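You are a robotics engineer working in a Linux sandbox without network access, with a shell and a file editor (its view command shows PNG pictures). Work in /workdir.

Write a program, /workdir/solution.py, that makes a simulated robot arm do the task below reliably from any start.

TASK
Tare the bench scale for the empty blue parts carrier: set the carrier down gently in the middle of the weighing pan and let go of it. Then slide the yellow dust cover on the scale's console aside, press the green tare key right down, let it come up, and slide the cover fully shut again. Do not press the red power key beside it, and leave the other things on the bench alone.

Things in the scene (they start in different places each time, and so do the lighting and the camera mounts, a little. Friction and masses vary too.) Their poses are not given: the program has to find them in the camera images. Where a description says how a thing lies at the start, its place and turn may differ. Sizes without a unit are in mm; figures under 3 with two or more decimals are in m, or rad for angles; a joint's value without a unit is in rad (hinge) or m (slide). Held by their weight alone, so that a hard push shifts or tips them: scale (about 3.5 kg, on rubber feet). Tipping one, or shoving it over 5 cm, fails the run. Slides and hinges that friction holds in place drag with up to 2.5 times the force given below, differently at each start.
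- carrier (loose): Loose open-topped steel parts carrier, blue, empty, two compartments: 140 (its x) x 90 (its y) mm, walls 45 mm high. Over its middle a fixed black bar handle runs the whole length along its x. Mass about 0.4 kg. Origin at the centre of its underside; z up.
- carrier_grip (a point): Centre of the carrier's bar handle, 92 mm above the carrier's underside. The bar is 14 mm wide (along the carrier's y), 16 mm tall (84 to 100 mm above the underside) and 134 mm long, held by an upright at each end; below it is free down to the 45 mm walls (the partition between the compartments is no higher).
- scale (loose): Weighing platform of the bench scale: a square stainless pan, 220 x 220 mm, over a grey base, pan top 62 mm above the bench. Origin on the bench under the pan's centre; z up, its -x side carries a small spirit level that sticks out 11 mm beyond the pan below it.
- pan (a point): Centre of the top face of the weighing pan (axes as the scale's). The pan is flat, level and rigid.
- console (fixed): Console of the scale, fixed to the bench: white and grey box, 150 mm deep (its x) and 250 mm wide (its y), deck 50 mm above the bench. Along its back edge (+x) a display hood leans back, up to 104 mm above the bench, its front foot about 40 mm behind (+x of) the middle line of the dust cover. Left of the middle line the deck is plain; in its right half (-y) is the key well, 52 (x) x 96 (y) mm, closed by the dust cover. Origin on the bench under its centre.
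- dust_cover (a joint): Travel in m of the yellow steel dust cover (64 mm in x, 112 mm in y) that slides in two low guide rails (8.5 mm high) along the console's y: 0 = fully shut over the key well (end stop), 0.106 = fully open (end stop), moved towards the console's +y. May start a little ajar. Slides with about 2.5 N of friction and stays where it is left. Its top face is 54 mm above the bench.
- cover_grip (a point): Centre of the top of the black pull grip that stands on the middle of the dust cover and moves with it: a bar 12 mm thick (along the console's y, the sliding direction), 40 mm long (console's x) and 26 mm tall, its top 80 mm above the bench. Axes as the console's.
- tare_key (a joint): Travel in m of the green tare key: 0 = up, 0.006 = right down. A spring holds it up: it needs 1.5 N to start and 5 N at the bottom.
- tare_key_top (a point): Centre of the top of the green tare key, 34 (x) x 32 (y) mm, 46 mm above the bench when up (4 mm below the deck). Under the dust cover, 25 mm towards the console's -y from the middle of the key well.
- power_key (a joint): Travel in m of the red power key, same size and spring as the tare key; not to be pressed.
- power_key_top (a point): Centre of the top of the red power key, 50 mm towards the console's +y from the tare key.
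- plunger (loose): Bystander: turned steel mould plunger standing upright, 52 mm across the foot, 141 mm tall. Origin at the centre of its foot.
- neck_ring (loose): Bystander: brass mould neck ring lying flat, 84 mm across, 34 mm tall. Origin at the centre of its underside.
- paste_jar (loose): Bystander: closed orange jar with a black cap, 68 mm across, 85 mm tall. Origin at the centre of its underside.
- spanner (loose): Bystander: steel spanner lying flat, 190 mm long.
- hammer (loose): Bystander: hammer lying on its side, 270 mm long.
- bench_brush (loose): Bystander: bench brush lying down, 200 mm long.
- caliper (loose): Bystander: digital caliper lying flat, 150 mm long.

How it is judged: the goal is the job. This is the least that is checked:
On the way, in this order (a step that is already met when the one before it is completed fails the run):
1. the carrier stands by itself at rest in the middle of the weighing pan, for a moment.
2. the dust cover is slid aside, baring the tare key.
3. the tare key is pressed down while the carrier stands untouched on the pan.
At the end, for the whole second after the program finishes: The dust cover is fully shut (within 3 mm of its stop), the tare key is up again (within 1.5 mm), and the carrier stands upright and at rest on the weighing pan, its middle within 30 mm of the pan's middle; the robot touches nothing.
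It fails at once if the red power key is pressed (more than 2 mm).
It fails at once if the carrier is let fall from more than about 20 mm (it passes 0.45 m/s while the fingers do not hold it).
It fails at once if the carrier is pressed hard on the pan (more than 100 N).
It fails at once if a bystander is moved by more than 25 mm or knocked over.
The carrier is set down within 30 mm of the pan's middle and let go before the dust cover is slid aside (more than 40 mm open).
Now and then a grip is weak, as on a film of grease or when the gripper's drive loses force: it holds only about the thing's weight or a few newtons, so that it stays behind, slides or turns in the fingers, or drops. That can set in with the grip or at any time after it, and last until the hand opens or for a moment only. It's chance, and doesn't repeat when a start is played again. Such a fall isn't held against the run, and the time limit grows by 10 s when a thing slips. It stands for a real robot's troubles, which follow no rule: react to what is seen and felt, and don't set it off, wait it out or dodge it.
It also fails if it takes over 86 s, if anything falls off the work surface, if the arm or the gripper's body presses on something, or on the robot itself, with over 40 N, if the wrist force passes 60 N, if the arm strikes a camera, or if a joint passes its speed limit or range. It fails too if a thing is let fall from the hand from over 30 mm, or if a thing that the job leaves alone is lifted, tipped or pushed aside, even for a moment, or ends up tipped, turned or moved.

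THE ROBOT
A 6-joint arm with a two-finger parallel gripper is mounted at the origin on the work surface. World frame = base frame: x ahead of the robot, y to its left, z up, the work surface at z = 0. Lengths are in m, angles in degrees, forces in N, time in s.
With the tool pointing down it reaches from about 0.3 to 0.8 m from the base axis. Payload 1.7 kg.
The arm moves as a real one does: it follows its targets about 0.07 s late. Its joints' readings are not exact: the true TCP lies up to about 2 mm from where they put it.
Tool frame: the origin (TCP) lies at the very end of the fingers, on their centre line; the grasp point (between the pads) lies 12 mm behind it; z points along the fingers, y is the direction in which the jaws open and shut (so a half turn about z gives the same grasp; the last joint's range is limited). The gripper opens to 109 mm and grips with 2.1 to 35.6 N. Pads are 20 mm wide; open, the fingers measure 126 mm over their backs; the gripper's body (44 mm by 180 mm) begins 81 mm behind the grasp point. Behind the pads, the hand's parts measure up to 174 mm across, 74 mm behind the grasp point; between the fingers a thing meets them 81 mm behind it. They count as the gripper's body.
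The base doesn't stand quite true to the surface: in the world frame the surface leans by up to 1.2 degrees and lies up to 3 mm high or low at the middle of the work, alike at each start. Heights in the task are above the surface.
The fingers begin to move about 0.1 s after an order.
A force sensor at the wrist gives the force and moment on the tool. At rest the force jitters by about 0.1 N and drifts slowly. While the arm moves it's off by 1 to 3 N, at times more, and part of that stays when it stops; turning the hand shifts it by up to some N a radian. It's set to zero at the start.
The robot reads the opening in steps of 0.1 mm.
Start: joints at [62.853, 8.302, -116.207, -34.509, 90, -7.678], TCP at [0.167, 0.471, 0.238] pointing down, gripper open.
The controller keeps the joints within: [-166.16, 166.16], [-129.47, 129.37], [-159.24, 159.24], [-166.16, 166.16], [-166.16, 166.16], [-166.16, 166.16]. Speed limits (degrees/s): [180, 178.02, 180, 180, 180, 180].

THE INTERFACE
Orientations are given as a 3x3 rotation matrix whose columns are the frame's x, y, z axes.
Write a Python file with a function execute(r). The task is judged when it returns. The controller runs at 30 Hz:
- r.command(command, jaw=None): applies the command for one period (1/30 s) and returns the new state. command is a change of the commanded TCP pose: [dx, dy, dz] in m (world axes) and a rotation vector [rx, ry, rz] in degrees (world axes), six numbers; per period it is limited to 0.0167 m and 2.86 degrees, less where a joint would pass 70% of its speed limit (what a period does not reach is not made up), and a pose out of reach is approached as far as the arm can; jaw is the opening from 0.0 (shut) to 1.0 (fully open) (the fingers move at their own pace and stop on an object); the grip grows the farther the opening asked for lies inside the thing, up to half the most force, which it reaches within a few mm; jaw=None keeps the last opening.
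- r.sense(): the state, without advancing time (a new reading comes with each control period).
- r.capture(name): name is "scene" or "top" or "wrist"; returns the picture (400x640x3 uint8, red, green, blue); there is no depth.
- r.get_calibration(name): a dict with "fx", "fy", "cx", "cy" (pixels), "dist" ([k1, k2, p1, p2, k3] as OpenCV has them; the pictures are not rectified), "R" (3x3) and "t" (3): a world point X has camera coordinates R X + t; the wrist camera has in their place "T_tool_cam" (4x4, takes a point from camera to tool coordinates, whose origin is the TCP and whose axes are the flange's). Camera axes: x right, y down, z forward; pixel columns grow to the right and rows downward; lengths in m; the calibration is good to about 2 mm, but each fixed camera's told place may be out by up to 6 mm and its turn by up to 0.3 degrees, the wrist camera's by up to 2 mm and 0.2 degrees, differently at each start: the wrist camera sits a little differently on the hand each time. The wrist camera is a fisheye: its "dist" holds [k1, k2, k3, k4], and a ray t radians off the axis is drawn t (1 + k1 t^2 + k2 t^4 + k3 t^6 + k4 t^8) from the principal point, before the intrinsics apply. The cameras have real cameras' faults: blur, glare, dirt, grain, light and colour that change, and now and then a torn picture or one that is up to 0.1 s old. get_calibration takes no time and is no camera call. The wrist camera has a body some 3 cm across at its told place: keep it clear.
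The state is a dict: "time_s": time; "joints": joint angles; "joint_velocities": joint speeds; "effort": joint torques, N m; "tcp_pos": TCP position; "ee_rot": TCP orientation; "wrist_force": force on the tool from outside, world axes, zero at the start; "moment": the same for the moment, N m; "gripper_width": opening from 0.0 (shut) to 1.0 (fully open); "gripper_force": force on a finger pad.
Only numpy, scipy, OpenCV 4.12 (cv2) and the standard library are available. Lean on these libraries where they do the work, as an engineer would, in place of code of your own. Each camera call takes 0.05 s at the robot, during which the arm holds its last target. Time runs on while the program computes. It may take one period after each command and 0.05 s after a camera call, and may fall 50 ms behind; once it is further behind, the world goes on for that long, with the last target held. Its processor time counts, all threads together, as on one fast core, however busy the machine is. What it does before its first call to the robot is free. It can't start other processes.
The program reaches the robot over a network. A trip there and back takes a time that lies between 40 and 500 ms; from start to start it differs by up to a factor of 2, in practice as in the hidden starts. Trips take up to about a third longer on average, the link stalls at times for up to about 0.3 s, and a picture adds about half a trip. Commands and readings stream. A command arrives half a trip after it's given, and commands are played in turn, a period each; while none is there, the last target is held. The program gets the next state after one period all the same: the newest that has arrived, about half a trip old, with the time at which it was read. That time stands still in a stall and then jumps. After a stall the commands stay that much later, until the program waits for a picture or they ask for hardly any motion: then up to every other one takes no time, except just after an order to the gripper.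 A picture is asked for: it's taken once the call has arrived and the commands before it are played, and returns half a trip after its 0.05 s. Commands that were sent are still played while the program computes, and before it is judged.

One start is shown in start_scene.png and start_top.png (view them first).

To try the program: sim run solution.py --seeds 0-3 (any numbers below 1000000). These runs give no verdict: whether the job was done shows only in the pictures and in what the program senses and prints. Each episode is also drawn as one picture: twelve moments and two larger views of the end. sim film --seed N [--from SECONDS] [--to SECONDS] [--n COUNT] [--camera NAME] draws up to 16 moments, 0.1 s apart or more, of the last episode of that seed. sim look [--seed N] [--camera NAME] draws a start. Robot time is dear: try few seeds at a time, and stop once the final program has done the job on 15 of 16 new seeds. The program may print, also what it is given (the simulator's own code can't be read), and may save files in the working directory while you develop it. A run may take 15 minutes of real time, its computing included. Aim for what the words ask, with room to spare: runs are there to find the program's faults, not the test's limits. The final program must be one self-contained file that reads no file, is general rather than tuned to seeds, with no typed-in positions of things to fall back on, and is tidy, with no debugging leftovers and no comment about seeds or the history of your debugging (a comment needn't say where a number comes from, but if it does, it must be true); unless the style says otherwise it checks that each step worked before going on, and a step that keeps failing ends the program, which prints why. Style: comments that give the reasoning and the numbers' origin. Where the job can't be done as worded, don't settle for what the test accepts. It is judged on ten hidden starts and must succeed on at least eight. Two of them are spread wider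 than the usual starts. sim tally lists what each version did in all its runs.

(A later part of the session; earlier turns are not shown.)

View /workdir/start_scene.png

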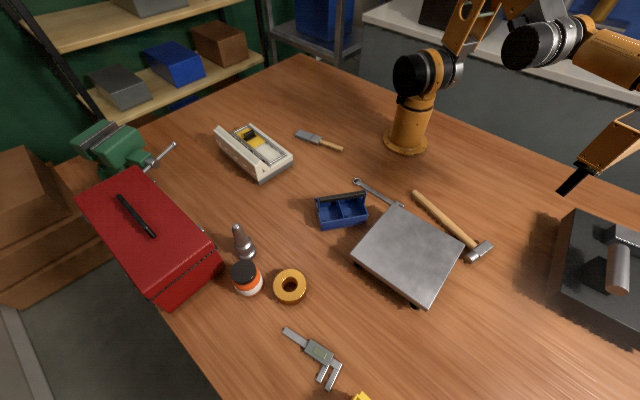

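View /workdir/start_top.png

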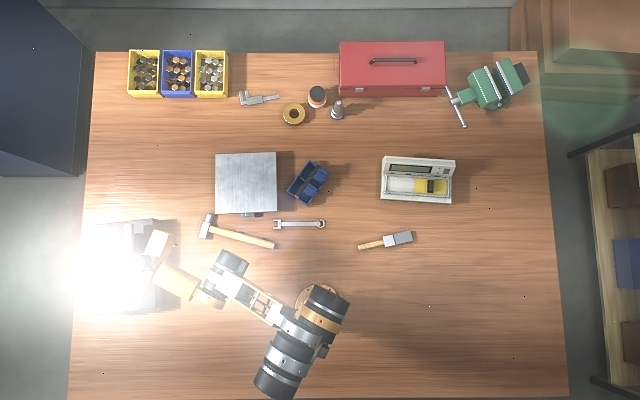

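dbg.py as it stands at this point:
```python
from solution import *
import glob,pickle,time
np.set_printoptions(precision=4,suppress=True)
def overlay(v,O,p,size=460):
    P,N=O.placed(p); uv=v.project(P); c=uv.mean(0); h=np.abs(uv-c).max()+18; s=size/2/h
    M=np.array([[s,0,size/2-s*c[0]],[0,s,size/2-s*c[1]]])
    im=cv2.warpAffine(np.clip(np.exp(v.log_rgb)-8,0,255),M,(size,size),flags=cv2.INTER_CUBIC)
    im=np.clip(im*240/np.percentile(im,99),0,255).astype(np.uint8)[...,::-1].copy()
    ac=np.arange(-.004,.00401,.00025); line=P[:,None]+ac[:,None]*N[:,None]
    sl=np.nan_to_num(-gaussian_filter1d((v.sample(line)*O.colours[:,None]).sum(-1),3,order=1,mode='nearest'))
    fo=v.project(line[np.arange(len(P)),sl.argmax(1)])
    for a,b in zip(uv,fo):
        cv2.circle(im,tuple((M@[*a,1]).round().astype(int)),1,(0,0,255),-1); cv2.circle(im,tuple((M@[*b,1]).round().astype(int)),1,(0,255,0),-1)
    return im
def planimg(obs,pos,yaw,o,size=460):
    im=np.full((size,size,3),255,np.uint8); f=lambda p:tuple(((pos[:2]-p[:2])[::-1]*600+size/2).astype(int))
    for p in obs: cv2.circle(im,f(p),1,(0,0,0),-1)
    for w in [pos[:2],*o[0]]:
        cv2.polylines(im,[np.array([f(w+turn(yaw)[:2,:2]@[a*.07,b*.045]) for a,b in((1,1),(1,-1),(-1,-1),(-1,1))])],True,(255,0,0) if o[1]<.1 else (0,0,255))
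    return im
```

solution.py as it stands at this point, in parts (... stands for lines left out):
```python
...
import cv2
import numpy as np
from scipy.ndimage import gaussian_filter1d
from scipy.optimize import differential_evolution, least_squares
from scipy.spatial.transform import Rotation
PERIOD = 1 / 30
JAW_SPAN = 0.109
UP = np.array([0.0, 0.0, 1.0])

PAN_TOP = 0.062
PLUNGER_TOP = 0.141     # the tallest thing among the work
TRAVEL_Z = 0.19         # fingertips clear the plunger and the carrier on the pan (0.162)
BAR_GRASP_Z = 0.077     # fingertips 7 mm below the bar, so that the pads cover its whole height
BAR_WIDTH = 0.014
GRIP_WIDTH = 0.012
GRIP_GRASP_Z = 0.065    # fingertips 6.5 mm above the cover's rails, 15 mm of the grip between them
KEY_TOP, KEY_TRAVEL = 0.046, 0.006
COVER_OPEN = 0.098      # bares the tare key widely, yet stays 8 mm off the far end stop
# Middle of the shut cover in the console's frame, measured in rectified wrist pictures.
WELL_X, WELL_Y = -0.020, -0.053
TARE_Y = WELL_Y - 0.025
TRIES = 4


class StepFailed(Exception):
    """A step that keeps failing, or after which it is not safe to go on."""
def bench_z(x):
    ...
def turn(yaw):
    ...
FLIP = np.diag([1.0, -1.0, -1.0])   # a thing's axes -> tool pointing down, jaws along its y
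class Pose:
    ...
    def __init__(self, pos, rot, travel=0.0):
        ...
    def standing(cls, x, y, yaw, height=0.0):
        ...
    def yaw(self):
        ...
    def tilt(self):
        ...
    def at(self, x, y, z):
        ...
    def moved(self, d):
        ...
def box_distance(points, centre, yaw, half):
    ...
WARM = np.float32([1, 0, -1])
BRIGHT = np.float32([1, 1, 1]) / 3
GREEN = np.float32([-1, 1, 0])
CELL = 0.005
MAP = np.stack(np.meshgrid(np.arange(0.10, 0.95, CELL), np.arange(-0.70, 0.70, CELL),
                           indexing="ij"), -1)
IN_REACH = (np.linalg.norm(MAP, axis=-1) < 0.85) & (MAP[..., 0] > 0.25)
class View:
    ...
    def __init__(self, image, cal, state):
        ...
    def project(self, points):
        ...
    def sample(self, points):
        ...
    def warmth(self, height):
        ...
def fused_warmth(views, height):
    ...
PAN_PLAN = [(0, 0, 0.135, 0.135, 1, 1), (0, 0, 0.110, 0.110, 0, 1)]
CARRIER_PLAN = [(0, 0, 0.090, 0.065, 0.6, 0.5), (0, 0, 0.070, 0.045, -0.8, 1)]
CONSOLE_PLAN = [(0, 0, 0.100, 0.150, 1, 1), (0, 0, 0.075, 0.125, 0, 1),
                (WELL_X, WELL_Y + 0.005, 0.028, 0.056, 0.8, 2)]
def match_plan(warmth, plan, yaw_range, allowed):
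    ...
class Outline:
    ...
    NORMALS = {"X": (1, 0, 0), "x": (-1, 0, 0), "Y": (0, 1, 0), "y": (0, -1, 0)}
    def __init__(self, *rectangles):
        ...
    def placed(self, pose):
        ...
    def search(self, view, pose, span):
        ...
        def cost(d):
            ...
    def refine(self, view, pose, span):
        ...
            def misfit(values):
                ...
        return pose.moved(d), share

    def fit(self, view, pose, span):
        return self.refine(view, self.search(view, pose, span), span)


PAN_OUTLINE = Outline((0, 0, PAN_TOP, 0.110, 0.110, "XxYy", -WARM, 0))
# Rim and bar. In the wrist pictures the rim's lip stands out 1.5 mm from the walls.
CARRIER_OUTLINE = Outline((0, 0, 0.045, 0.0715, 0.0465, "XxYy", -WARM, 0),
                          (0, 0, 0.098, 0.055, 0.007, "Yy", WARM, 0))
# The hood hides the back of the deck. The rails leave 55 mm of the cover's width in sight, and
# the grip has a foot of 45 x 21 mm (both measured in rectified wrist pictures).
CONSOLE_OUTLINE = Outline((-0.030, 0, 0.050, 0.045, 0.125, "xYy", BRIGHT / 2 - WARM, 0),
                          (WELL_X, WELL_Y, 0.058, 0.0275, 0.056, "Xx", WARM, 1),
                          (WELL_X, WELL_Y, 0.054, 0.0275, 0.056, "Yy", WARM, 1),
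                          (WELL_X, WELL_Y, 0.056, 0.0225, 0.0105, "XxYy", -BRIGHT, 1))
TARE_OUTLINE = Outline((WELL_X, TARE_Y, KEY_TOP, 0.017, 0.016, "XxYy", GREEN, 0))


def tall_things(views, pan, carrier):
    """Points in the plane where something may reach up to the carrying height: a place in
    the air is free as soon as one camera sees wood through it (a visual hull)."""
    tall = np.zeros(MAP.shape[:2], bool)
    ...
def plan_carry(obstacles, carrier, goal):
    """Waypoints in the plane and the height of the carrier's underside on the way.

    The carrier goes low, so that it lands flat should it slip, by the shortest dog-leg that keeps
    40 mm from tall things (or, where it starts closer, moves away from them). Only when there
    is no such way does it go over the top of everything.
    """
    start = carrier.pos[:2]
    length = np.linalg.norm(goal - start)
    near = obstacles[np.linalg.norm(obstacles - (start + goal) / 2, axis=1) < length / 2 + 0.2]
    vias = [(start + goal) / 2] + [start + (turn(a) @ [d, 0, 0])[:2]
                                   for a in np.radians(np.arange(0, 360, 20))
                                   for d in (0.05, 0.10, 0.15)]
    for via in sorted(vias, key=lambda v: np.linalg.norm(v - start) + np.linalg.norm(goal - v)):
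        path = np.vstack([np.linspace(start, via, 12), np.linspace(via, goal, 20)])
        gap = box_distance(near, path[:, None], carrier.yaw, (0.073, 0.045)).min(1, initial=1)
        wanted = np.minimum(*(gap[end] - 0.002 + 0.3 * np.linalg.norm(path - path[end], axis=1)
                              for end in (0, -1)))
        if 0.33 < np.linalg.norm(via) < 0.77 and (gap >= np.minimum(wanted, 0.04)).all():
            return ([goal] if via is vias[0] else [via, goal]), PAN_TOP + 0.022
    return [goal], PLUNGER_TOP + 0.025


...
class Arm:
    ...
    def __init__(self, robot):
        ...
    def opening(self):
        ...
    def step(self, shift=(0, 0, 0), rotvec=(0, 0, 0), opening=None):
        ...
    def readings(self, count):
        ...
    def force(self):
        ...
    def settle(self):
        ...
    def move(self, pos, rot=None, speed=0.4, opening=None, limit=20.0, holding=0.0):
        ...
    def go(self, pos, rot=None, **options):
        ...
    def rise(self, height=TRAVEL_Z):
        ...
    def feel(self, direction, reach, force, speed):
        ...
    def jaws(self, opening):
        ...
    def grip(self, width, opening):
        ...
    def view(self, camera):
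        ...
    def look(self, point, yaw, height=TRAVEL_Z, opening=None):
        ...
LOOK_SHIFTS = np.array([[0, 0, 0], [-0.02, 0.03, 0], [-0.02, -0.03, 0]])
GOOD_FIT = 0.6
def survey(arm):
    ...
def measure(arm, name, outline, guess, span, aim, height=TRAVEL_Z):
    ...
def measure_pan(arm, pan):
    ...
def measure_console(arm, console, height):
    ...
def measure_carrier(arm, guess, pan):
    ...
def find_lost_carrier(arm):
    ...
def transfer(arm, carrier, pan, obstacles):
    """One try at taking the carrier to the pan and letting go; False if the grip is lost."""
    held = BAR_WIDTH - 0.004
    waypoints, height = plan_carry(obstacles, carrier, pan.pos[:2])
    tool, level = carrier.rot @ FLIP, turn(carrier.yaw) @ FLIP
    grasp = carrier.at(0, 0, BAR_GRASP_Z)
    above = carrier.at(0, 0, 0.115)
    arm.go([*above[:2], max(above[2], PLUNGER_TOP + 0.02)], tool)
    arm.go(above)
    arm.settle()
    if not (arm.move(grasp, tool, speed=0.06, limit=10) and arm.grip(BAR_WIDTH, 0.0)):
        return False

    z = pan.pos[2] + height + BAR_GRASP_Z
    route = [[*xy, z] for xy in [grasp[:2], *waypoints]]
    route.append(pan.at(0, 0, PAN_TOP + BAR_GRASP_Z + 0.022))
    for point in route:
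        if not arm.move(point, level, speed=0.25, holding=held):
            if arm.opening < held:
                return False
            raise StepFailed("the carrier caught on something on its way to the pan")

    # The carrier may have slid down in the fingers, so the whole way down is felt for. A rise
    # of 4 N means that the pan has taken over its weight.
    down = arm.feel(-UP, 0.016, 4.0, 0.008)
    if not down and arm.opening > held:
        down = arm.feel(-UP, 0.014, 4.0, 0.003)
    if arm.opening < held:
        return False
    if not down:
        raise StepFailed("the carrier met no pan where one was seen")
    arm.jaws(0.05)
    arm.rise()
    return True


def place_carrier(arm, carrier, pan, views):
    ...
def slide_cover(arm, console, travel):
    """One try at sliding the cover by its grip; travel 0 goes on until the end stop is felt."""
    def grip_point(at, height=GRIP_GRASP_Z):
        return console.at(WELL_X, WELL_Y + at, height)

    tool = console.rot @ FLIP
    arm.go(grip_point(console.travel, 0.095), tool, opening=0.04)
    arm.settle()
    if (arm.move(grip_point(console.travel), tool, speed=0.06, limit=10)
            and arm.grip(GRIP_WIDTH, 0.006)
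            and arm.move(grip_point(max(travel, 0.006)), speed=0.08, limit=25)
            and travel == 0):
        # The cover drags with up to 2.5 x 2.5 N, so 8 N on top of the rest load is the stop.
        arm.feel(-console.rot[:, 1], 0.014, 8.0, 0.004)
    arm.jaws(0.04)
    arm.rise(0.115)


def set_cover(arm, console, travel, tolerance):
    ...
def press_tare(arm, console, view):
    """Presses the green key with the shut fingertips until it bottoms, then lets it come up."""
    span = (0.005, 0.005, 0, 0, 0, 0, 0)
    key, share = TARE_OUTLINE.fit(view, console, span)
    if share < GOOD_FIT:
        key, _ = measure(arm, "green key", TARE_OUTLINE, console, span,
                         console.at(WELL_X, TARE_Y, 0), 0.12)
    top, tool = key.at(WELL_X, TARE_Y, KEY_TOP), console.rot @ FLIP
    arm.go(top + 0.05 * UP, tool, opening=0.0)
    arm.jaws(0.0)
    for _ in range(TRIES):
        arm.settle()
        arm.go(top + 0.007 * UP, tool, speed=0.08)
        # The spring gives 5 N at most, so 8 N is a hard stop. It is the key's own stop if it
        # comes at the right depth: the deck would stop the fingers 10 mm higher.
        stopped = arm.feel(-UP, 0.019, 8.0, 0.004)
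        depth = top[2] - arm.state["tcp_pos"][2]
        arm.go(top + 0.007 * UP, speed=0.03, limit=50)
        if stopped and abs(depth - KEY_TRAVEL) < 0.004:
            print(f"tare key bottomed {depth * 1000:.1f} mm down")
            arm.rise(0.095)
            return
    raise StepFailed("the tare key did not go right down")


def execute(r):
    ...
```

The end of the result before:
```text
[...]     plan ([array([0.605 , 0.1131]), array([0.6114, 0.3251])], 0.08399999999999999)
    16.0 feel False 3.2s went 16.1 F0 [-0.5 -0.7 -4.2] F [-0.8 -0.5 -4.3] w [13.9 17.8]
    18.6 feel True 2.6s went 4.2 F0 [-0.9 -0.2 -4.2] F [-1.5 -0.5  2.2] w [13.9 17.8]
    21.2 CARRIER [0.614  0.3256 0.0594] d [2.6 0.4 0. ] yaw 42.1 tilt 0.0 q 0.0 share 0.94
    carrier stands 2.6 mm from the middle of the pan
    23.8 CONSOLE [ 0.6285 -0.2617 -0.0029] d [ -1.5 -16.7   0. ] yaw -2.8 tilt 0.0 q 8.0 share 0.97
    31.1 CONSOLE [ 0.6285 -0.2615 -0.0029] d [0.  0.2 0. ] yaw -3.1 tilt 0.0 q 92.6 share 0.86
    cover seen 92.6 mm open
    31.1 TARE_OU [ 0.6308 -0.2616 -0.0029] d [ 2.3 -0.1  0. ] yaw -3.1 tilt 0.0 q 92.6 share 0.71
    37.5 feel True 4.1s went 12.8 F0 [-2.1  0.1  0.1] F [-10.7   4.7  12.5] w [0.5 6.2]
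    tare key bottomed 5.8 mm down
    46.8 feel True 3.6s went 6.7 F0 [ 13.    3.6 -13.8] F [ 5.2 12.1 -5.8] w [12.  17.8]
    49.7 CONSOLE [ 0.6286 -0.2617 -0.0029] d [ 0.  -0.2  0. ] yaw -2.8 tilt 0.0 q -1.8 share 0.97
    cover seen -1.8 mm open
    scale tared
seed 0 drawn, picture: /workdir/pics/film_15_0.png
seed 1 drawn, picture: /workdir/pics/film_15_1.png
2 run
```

```bash
cd /workdir; cat > show.py <<'E'
from dbg import *
import sys,solution
rows=[]
for key in sys.argv[1:]:
    d=pickle.load(open(f'data/r_{key}.pkl','rb')); row=[]
    for n,k,g,sp,p,sh in d['fits'][:8]:
        c,i,s=d['v'][k]; row.append(overlay(View(i,d['cal'][c],s),getattr(solution,n),Pose(*p),320))
    row=row[1:7]
    while len(row)<6: row.append(row[0]*0)
    rows.append(np.hstack(row))
    L=np.array(d['log']); im=np.full((320,1920,3),255,np.uint8); T=L[-1,0]
    for f in(-20,-10,0,10,20): cv2.line(im,(0,160-f*6),(1920,160-f*6),(210,210,210))
    for t in range(0,int(T),5): cv2.putText(im,str(t),(int(t/T*1900),315),0,.4,(0,0,0))
    for y,c in((L[:,4],(0,0,255)),(L[:,5],(0,160,0)),(L[:,6],(255,0,0)),(L[:,3]*100,(0,0,0)),(-L[:,7]/4,(200,0,200))):
        cv2.polylines(im,[np.c_[L[:,0]/T*1900,160-y*6].astype(np.int32)],False,c)
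    rows.append(im)
cv2.imwrite('m.png',np.vstack(rows))
E
python3 show.py 9971 310758
```

View /workdir/m.png

View /workdir/pics/film_15_0.png

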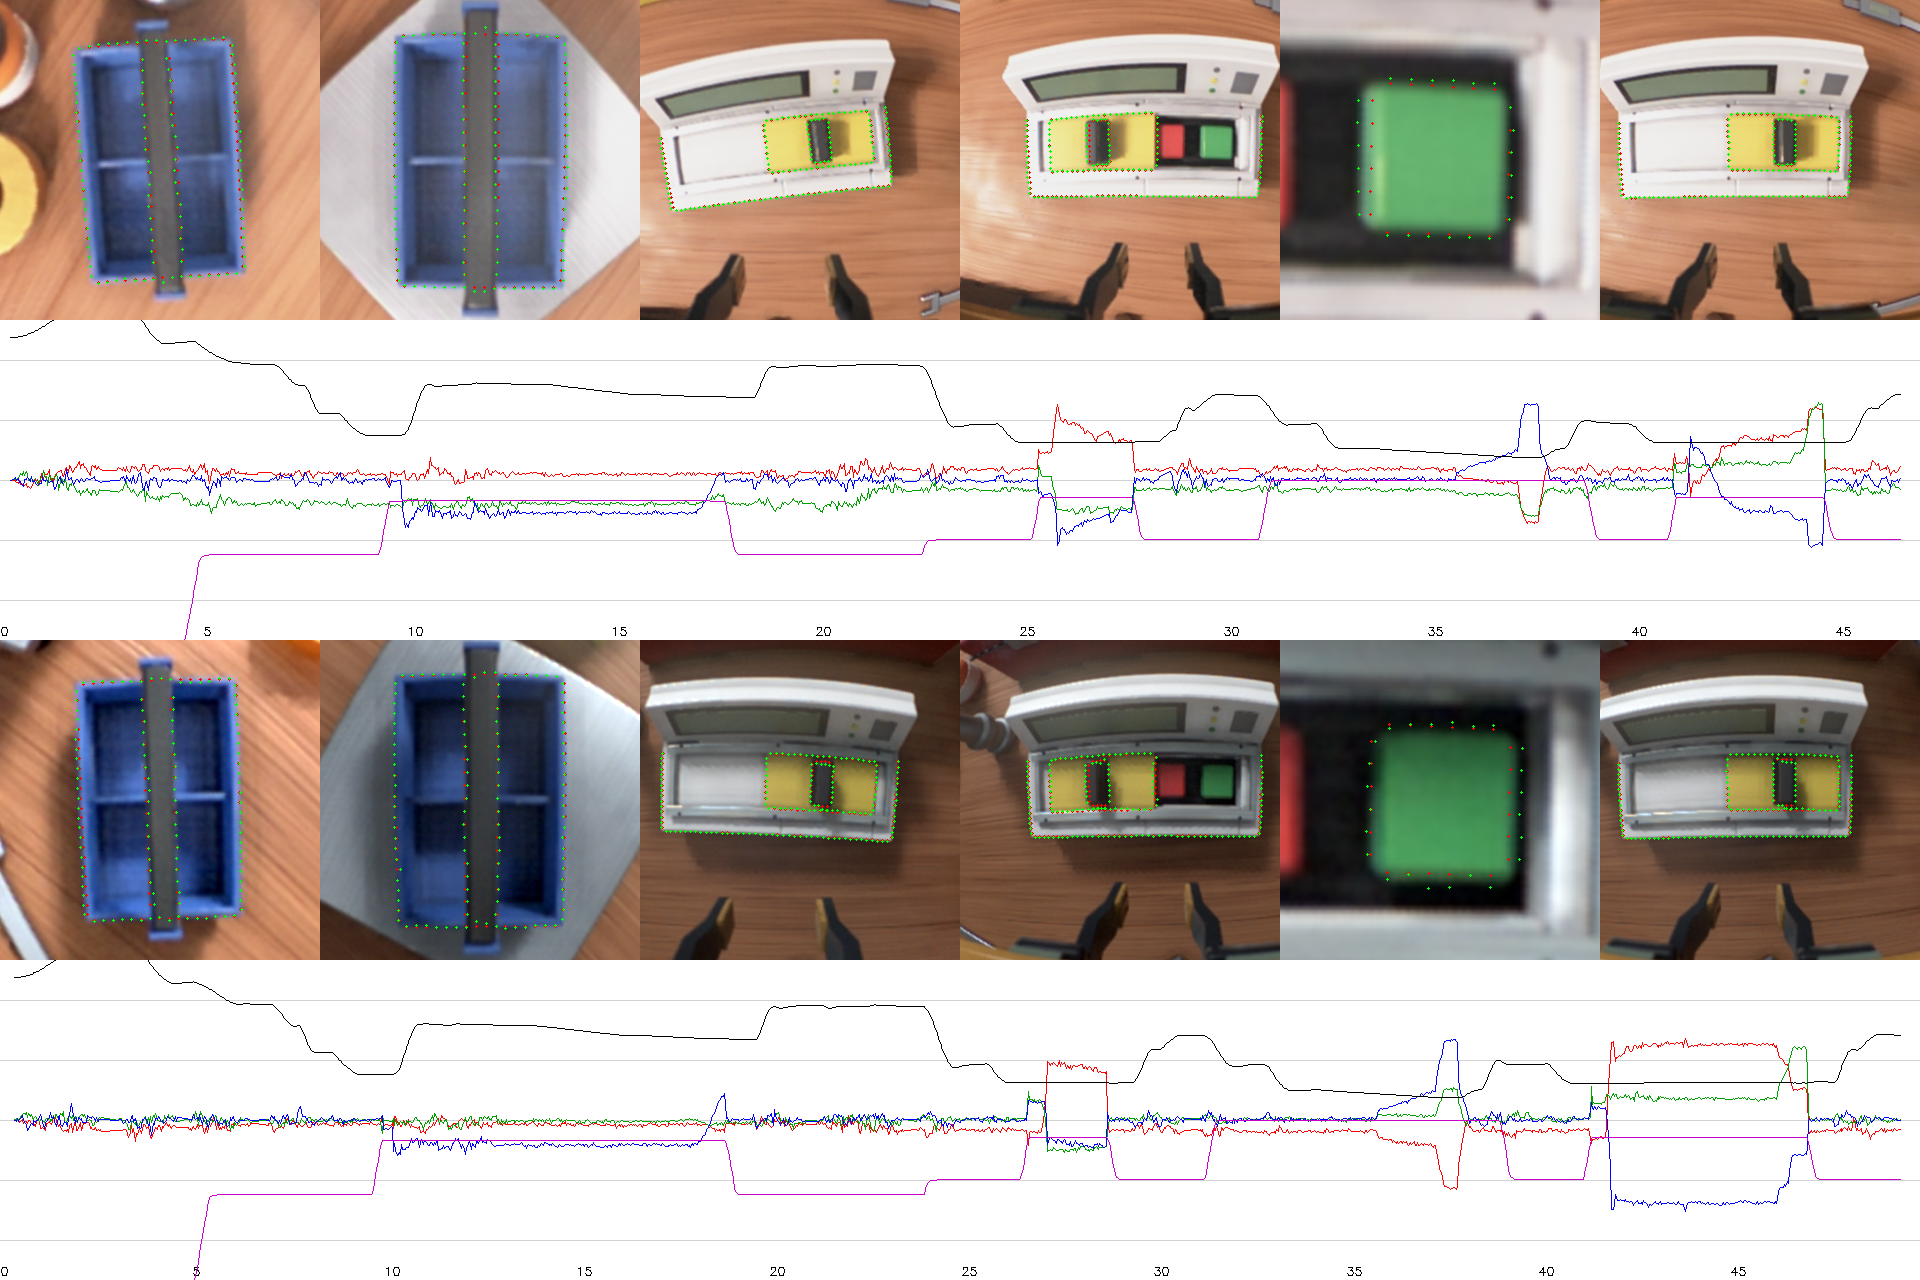

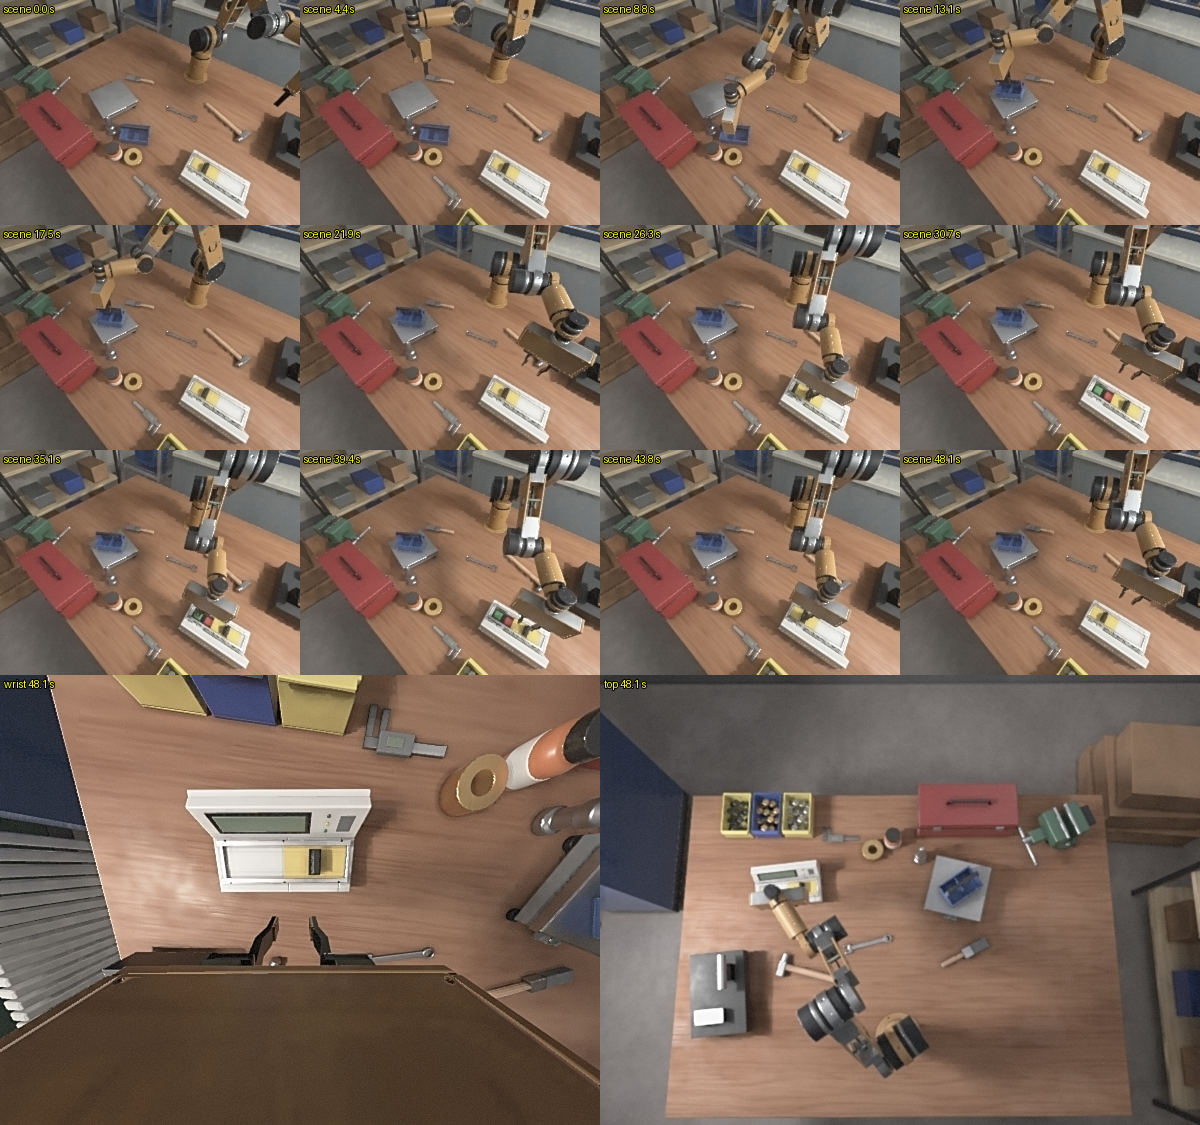

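```bash
cd /workdir; cat > t6.py <<'E'
from dbg import *
import sys
I=[]
for key in sys.argv[1:]:
    d=pickle.load(open(f'data/r_{key}.pkl','rb')); L=np.array(d['log'])
    F=[f for f in d['fits'] if f[0].startswith('CONS')]; c=Pose(*F[0][4])
    g=(abs(L[:,7]-12)<1)&(L[:,8]>2); e=np.flatnonzero(np.diff(g.astype(int)))
    for i in e: print(L[i,0],((L[i,1:4]-c.pos)@c.rot-[WELL_X,WELL_Y,0])*1e3)
    n,i,s=d['v'][F[1][1]]; I.append(overlay(View(i,d['cal'][n],s),CONSOLE_OUTLINE,Pose(*F[1][4]),900))
cv2.imwrite('m.png',np.hstack(I)[200:700])
E
python3 t6.py 9971 310758
```

View /workdir/m.png

```text
25.4667 [-0.3537  4.0982 64.685 ]
27.7667 [-0.2239 95.719  64.8611]
41.075 [-0.008  91.3553 64.4047]
44.7083 [-0.283   1.1943 64.3524]
26.7 [ 0.2409  8.5388 64.7649]
28.7667 [-0.2716 94.6649 64.6421]
41.3417 [-0.0607 92.2684 64.3868]
47.0 [ 0.336  -0.5341 64.6413]
```

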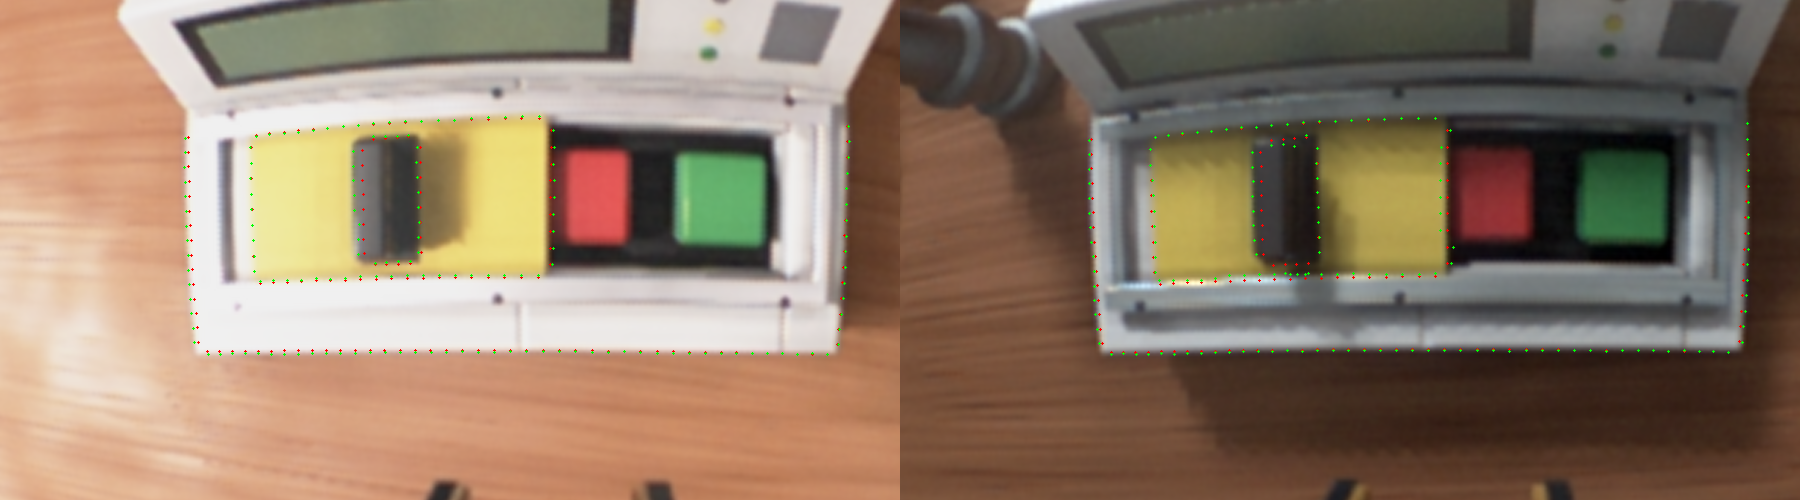

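```bash
cd /workdir; python3 - <<'E'
s=open('solution.py').read()
def rep(a,b):
    global s
    assert s.count(a)==1,a
    s=s.replace(a,b)
rep("COVER_OPEN = 0.098      # bares the tare key widely, yet stays 8 mm off","COVER_OPEN = 0.096      # bares the tare key widely, yet stays 10 mm off")
rep("-0.020, -0.053","-0.020, -0.055")
rep("BAR_WIDTH = 0.014\n","CARRY_GAP = 0.028       # above the pan: more than the 23 mm the bar can slide down and stay held\nBAR_WIDTH = 0.014\n")
rep("PAN_TOP + 0.022\n","PAN_TOP + CARRY_GAP\n")
rep("BAR_GRASP_Z + 0.022","BAR_GRASP_Z + CARRY_GAP")
rep("# Rim and bar. In the wrist pictures the rim's lip stands out 1.5 mm from the walls.","# Rim and bar. In the wrist pictures the rim's edge shows 1.5 mm outside the walls' given size.")
rep('TARE_OUTLINE = Outline((WELL_X, TARE_Y, KEY_TOP, 0.017, 0.016,','# Blur spreads the key\'s green about 1.5 mm into the black well.\nTARE_OUTLINE = Outline((WELL_X, TARE_Y, KEY_TOP, 0.0185, 0.0175,')
rep('''    # of 4 N means that the pan has taken over its weight.
    down = arm.feel(-UP, 0.016, 4.0, 0.008)
    if not down and arm.opening > held:
        down = arm.feel(-UP, 0.014, 4.0, 0.003)
    if arm.opening < held:
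        return False
    if not down:
        raise StepFailed("the carrier met no pan where one was seen")
''','''    # of 4 N means that the pan has taken over its weight. A weak grip may never build that up,
    # but 5 mm below the expected contact the carrier is down as well; the next look checks it.
    if not arm.feel(-UP, CARRY_GAP - 0.008, 4.0, 0.010) and arm.opening > held:
        arm.feel(-UP, 0.012, 4.0, 0.004)
    if arm.opening < held:
        return False
''')
rep('''    if (arm.move(grip_point(console.travel), tool, speed=0.06, limit=10)
            and arm.grip(GRIP_WIDTH, 0.006)
            and arm.move(grip_point(max(travel, 0.006)), speed=0.08, limit=25)
''','''    # The pads push the grip face on, so a light squeeze is enough; it lets them slip sideways
    # instead of binding where the hand's path and the rails differ.
    if (arm.move(grip_point(console.travel), tool, speed=0.06, limit=10)
            and arm.grip(GRIP_WIDTH, GRIP_WIDTH - 0.0015)
            and arm.move(grip_point(max(travel, 0.007)), speed=0.08, limit=25)
''')
rep('''0.014, 8.0, 0.004)
    arm.jaws(0.04)''','''0.016, 8.0, 0.004)
    arm.settle()
    arm.jaws(0.04)''')
rep('''        arm.go(top + 0.007 * UP, speed=0.03, limit=50)
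        if stopped and abs(depth - KEY_TRAVEL) < 0.004:
            print(f"tare key bottomed {depth * 1000:.1f} mm down")
            arm.rise(0.095)
            return
    raise StepFailed("the tare key did not go right down")''','''        # A key that comes up with the fingers still pushes on them, with 1.5 N or more.
        arm.go(arm.state["tcp_pos"] + 0.004 * UP, speed=0.03, limit=50)
        arm.settle()
        touching = arm.force()
        arm.go(top + 0.007 * UP, speed=0.04)
        arm.settle()
        spring = (touching - arm.force())[2]
        print(f"tare key went {depth * 1000:.1f} mm down and came back with {spring:.1f} N")
        if stopped and abs(depth - KEY_TRAVEL) < 0.004 and spring > 0.6:
            arm.rise(0.095)
            return
    raise StepFailed("the tare key did not go right down and come up again")''')
open('solution.py','w').write(s)
E
cat solution.py rec.py > dev.py; sim run dev.py --seeds 2-7
```

```text
seed 2: ran (48.83 s, 0.49 s of it while the program computed)
  peaks (forces smoothed over 0.04 s; joint_speed as a share of its limit): {'wrist_N': 29.01, 'joint_speed': 0.33}
  printed:
    key 116410
    4.4 PAN_OUT [ 0.5428 -0.238  -0.0014] d [-2.2 -8.   0. ] yaw -12.2 tilt 0.0 q 0.0 share 1.00
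    6.2 CARRIER [ 0.5783 -0.0223 -0.0021] d [-1.7 -2.3  0. ] yaw 0.9 tilt 0.0 q 0.0 share 0.97
    plan ([array([ 0.5313, -0.0394]), array([ 0.5428, -0.238 ])], 0.09)
    14.7 feel False 2.7s went 19.9 F0 [-0.4 -0.1 -4.1] F [-0.5 -0.1 -4.2] w [13.9 17.8]
    17.2 feel True 2.5s went 6.0 F0 [-0.7 -0.4 -3.8] F [-2.3  0.5  4. ] w [13.9 17.8]
    19.7 CARRIER [ 0.5442 -0.2417  0.0606] d [ 1.3 -3.7  0. ] yaw 1.0 tilt 0.0 q 0.0 share 0.97
    carrier stands 3.9 mm from the middle of the pan
    22.6 CONSOLE [ 0.5742  0.4059 -0.0021] d [-5.8 -4.1  0. ] yaw -13.1 tilt 0.0 q 12.8 share 1.00
    29.6 CONSOLE [ 0.5742  0.4059 -0.0021] d [-0. -0.  0.] yaw -13.3 tilt 0.0 q 91.6 share 0.95
    cover seen 91.6 mm open
    29.6 TARE_OU [ 0.5742  0.4077 -0.0021] d [0.1 1.8 0. ] yaw -13.3 tilt 0.0 q 91.6 share 0.67
    36.4 feel True 4.3s went 13.1 F0 [-0.6 -0.2  0.2] F [-9.8 -4.4 13.8] w [0.5 6.8]
    tare key went 6.1 mm down and came back with 2.5 N
    45.0 feel True 2.0s went 2.8 F0 [5.6 4.4 0.3] F [ 16.4  16.2 -10.6] w [12.  17.8]
    47.5 CONSOLE [ 0.5742  0.4059 -0.0021] d [-0.  0.  0.] yaw -13.1 tilt 0.0 q 0.4 share 1.00
    cover seen 0.4 mm open
    scale tared
seed 3: ran (68.38 s, 0.65 s of it while the program computed)
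  peaks (forces smoothed over 0.04 s; joint_speed as a share of its limit): {'wrist_N': 34.53, 'joint_speed': 0.63}
  printed:
    key 77233
    4.9 PAN_OUT [ 0.5658  0.3555 -0.0018] d [ 0.8 -4.5  0. ] yaw 2.0 tilt 0.0 q 0.0 share 1.00
    7.8 CARRIER [0.4228 0.0243 0.0007] d [ 2.8 -0.7  0. ] yaw 109.1 tilt 0.0 q 0.0 share 0.87
    plan ([array([0.4994, 0.0885]), array([0.5658, 0.3555])], 0.09)
    18.9 feel False 4.3s went 20.7 F0 [-0.7  0.2 -4.6] F [-0.2  0.1 -4.4] w [13.9 17.7]
    21.6 feel True 2.6s went 5.9 F0 [-0.5  0.2 -4.3] F [-1.7 -0.9  3.5] w [14.  17.8]
    23.9 CARRIER [0.568  0.3572 0.0602] d [2.3 1.7 0. ] yaw 108.8 tilt 0.0 q 0.0 share 0.81
    carrier stands 2.9 mm from the middle of the pan
    26.7 CONSOLE [ 0.5639 -0.2745 -0.0019] d [-6.1 -4.5  0. ] yaw -9.8 tilt 0.0 q 8.0 share 1.00
    34.1 CONSOLE [ 0.564  -0.2754 -0.0019] d [ 0.2 -0.9  0. ] yaw -10.5 tilt 0.0 q 91.9 share 0.92
    cover seen 91.9 mm open
    34.1 TARE_OU [ 0.5653 -0.2734 -0.0019] d [1.3 2.1 0. ] yaw -10.5 tilt 0.0 q 91.9 share 1.00
    40.4 feel True 4.0s went 12.5 F0 [-0.4 -0.7 -0.3] F [-8.7  4.6 12.8] w [0.5 6.3]
    tare key went 5.5 mm down and came back with 2.3 N
    48.6 CONSOLE [ 0.5642 -0.2752 -0.0019] d [0.1 0.2 0. ] yaw -10.5 tilt 0.0 q 85.4 share 0.94
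    cover seen 85.4 mm open
    54.6 CONSOLE [ 0.5642 -0.2753 -0.0019] d [ 0.1 -0.1  0. ] yaw -10.4 tilt 0.0 q 78.4 share 0.95
    cover seen 78.4 mm open
    60.6 CONSOLE [ 0.564  -0.2757 -0.0019] d [-0.2 -0.4  0. ] yaw -10.5 tilt 0.0 q 74.1 share 0.95
    cover seen 74.1 mm open
    67.0 CONSOLE [ 0.5641 -0.2755 -0.0019] d [0.1 0.2 0. ] yaw -10.4 tilt 0.0 q 69.8 share 0.96
    cover seen 69.8 mm open
    stopped: could not slide the cover to 0 mm
seed 4: ran (72.63 s, 0.73 s of it while the program computed)
  peaks (forces smoothed over 0.04 s; joint_speed as a share of its limit): {'wrist_N': 43.03, 'joint_speed': 0.45}
  printed:
    key 205407
    5.2 PAN_OUT [ 0.5496 -0.3901 -0.0015] d [-0.4 -0.1  0. ] yaw -12.4 tilt 0.0 q 0.0 share 0.98
    7.2 CARRIER [ 0.6384  0.0197 -0.003 ] d [ 3.4 -0.3  0. ] yaw 59.9 tilt 0.0 q 0.0 share 0.97
    plan ([array([ 0.6134, -0.0236]), array([ 0.5496, -0.3901])], 0.09)
    16.8 feel False 2.8s went 19.9 F0 [-0.3 -0.2 -3.8] F [-0.2  0.2 -3.9] w [13.9 17.8]
    19.1 feel True 2.3s went 5.4 F0 [-0.2  0.4 -4.3] F [-1.5  1.9  3.9] w [14.  17.8]
    24.3 CARRIER [ 0.5482 -0.3883  0.0605] d [-1.4  1.8  0. ] yaw -120.0 tilt 0.0 q 0.0 share 0.95
    carrier stands 2.3 mm from the middle of the pan
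    27.0 CONSOLE [ 0.5212  0.2199 -0.001 ] d [ 1.2 -0.1  0. ] yaw -9.5 tilt 0.0 q 7.1 share 1.00
    33.4 CONSOLE [ 0.5207  0.2197 -0.001 ] d [-0.5 -0.2  0. ] yaw -9.5 tilt 0.0 q 4.8 share 1.00
    cover seen 4.8 mm open
    39.5 CONSOLE [ 0.5207  0.2197 -0.001 ] d [0. 0. 0.] yaw -9.5 tilt 0.0 q 0.9 share 1.00
    cover seen 0.9 mm open
    45.6 CONSOLE [ 0.5208  0.2197 -0.001 ] d [ 0.1 -0.   0. ] yaw -9.6 tilt 0.0 q 0.2 share 1.00
    cover seen 0.2 mm open
    53.5 CONSOLE [ 0.5207  0.2196 -0.001 ] d [-0. -0.  0.] yaw -9.7 tilt 0.0 q 88.4 share 0.97
    cover seen 88.4 mm open
    53.5 TARE_OU [ 0.5216  0.2218 -0.001 ] d [0.9 2.2 0. ] yaw -9.7 tilt 0.0 q 88.4 share 1.00
    60.2 feel True 4.8s went 13.1 F0 [0.5 1.6 0.2] F [-10.7  -0.2  16. ] w [0.5 7.9]
    tare key went 6.1 mm down and came back with 2.1 N
    68.7 feel True 1.9s went 3.7 F0 [ 8.9  3.9 -7.2] F [ 16.1  13.6 -15.5] w [12.  17.8]
    71.3 CONSOLE [ 0.5208  0.2197 -0.001 ] d [0.  0.1 0. ] yaw -9.5 tilt 0.0 q 0.4 share 1.00
    cover seen 0.4 mm open
    scale tared
seed 5: ran (68.46 s, 0.93 s of it while the program computed)
  peaks (forces smoothed over 0.04 s; joint_speed as a share of its limit): {'wrist_N': 36.33, 'joint_speed': 0.59}
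  printed:
    key 57296
    5.2 PAN_OUT [0.4217 0.3451 0.0007] d [ 1.7 -4.9  0. ] yaw -6.6 tilt 0.0 q 0.0 share 1.00
    7.9 CARRIER [ 0.5827 -0.0069 -0.0021] d [2.7 3.1 0. ] yaw 69.0 tilt 0.0 q 0.0 share 0.92
    plan ([array([0.4217, 0.3451])], 0.09)
    17.1 feel False 2.7s went 19.5 F0 [ 0.1 -0.  -3.6] F [ 0.  -0.3 -3.2] w [13.9 17.7]
    19.7 feel True 2.6s went 7.0 F0 [ 0.2  0.  -3.4] F [-1.2 -1.   4.6] w [14.  17.8]
    22.2 CARRIER [0.426  0.3463 0.0627] d [4.3 1.2 0. ] yaw 68.7 tilt 0.0 q 0.0 share 0.76
    22.3 CARRIER [0.424  0.3459 0.0615] d [ 2.3  0.8 -1.2] yaw 69.0 tilt 2.7 q 0.0 share 0.94
    carrier stands 2.5 mm from the middle of the pan
    24.8 CONSOLE [ 0.4874 -0.2474 -0.0005] d [-2.6 -7.4  0. ] yaw -13.4 tilt 0.0 q 11.8 share 1.00
    32.1 CONSOLE [ 0.4874 -0.2472 -0.0005] d [-0.   0.1  0. ] yaw -13.7 tilt 0.0 q 87.7 share 0.89
    cover seen 87.7 mm open
    32.1 TARE_OU [ 0.4888 -0.2453 -0.0005] d [1.4 1.9 0. ] yaw -13.7 tilt 0.0 q 87.7 share 1.00
    39.1 feel True 4.6s went 12.6 F0 [ 1.3 -0.5 -0.3] F [-8.7  5.8 15.3] w [0.5 7.6]
    tare key went 5.6 mm down and came back with 2.3 N
    47.7 CONSOLE [ 0.4874 -0.2472 -0.0005] d [-0. -0.  0.] yaw -13.6 tilt 0.0 q 81.4 share 0.97
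    cover seen 81.4 mm open
    54.4 CONSOLE [ 0.4873 -0.247  -0.0005] d [-0.1  0.3  0. ] yaw -13.6 tilt 0.0 q 73.4 share 0.93
    cover seen 73.4 mm open
    60.6 CONSOLE [ 0.4874 -0.2471 -0.0005] d [ 0.1 -0.1  0. ] yaw -13.6 tilt 0.0 q 67.9 share 0.94
    cover seen 67.9 mm open
    67.1 CONSOLE [ 0.4874 -0.2471 -0.0005] d [-0. -0.  0.] yaw -13.6 tilt 0.0 q 62.6 share 0.97
    cover seen 62.6 mm open
    stopped: could not slide the cover to 0 mm
seed 6: ran (49.55 s, 0.68 s of it while the program computed)
  peaks (forces smoothed over 0.04 s; joint_speed as a share of its limit): {'wrist_N': 19.35, 'joint_speed': 0.37}
  printed:
    key 158082
    4.8 PAN_OUT [ 0.4841 -0.256  -0.0004] d [-0.9 -1.   0. ] yaw -3.9 tilt 0.0 q 0.0 share 1.00
    6.5 CARRIER [ 0.4705  0.0617 -0.0002] d [-4.5  1.7  0. ] yaw -22.8 tilt 0.0 q 0.0 share 0.90
    plan ([array([ 0.4841, -0.256 ])], 0.09)
    14.9 feel False 2.7s went 19.9 F0 [ 0.6 -1.8 -2.8] F [ 0.6 -1.9 -2.9] w [13.9 17.8]
    17.6 feel True 2.7s went 6.8 F0 [ 0.7 -1.9 -2.7] F [-1.3 -0.6  6. ] w [13.9 17.8]
    20.0 CARRIER [ 0.4845 -0.2609  0.0616] d [ 0.4 -4.9  0. ] yaw -22.9 tilt 0.0 q 0.0 share 0.75
    20.1 CARRIER [ 0.4831 -0.2615  0.061 ] d [-1.  -5.5 -0.6] yaw -22.7 tilt 2.9 q 0.0 share 0.86
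    carrier stands 4.9 mm from the middle of the pan
    23.0 CONSOLE [ 0.5255  0.3793 -0.0012] d [-4.5 -0.7  0. ] yaw -4.9 tilt 0.0 q 7.8 share 0.98
    30.4 CONSOLE [ 0.5247  0.3788 -0.0012] d [-0.8 -0.5  0. ] yaw -5.3 tilt 0.0 q 90.1 share 0.81
    cover seen 90.1 mm open
    30.4 TARE_OU [ 0.5259  0.3809 -0.0012] d [1.2 2.1 0. ] yaw -5.3 tilt 0.0 q 90.1 share 0.83
    36.9 feel True 4.6s went 13.2 F0 [ 0.8 -1.3  0.1] F [-8.7 -5.6 13.6] w [0.5 6.8]
    tare key went 6.2 mm down and came back with 2.0 N
    45.7 feel True 2.3s went 2.5 F0 [6.9 1.5 3. ] F [14.  12.2 -4.4] w [12.  17.8]
    48.2 CONSOLE [ 0.5252  0.3791 -0.0012] d [0.5 0.3 0. ] yaw -4.8 tilt 0.0 q 0.4 share 0.95
    cover seen 0.4 mm open
    scale tared
seed 7: stopped at 33.79 s: the arm or the gripper's body pressed on something with over 40 N (33.79 s, 0.55 s of it while the program computed)
  peaks (forces smoothed over 0.04 s; joint_speed as a share of its limit): {'wrist_N': 108.07, 'joint_speed': 0.72}
  printed:
    key 248714
    4.8 PAN_OUT [0.4283 0.3387 0.0006] d [-1.7 -6.3  0. ] yaw -8.0 tilt 0.0 q 0.0 share 1.00
    6.8 CARRIER [ 0.5707 -0.085  -0.002 ] d [-4.3  0.   0. ] yaw -62.8 tilt 0.0 q 0.0 share 0.93
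    plan ([array([0.4283, 0.3387])], 0.16599999999999998)
    19.3 feel False 4.8s went 20.6 F0 [-1.4 -1.2 -4.9] F [-1.  -1.2 -4.3] w [13.9 17.8]
    21.8 feel True 2.5s went 5.6 F0 [-1.  -1.2 -4.4] F [-2.4 -2.3  4.3] w [14.  17.8]
    28.1 CARRIER [0.4342 0.3468 0.0626] d [5.9 8.1 0. ] yaw 119.6 tilt 0.0 q 0.0 share 0.70
    28.2 CARRIER [0.4335 0.3539 0.0803] d [ 5.2 15.2 17.7] yaw 160.8 tilt 43.6 q 0.0 share 0.64
    carrier stands 10.0 mm from the middle of the pan
    32.7 CONSOLE [ 0.4573 -0.2783  0.0001] d [ 2.3 -3.3  0. ] yaw 8.7 tilt 0.0 q 8.6 share 0.76
seed 2 drawn, picture: /workdir/pics/film_21_2.png
seed 3 drawn, picture: /workdir/pics/film_21_3.png
seed 4 drawn, picture: /workdir/pics/film_21_4.png
seed 5 drawn, picture: /workdir/pics/film_21_5.png
seed 6 drawn, picture: /workdir/pics/film_21_6.png
seed 7 drawn, picture: /workdir/pics/film_21_7.png
6 run
```

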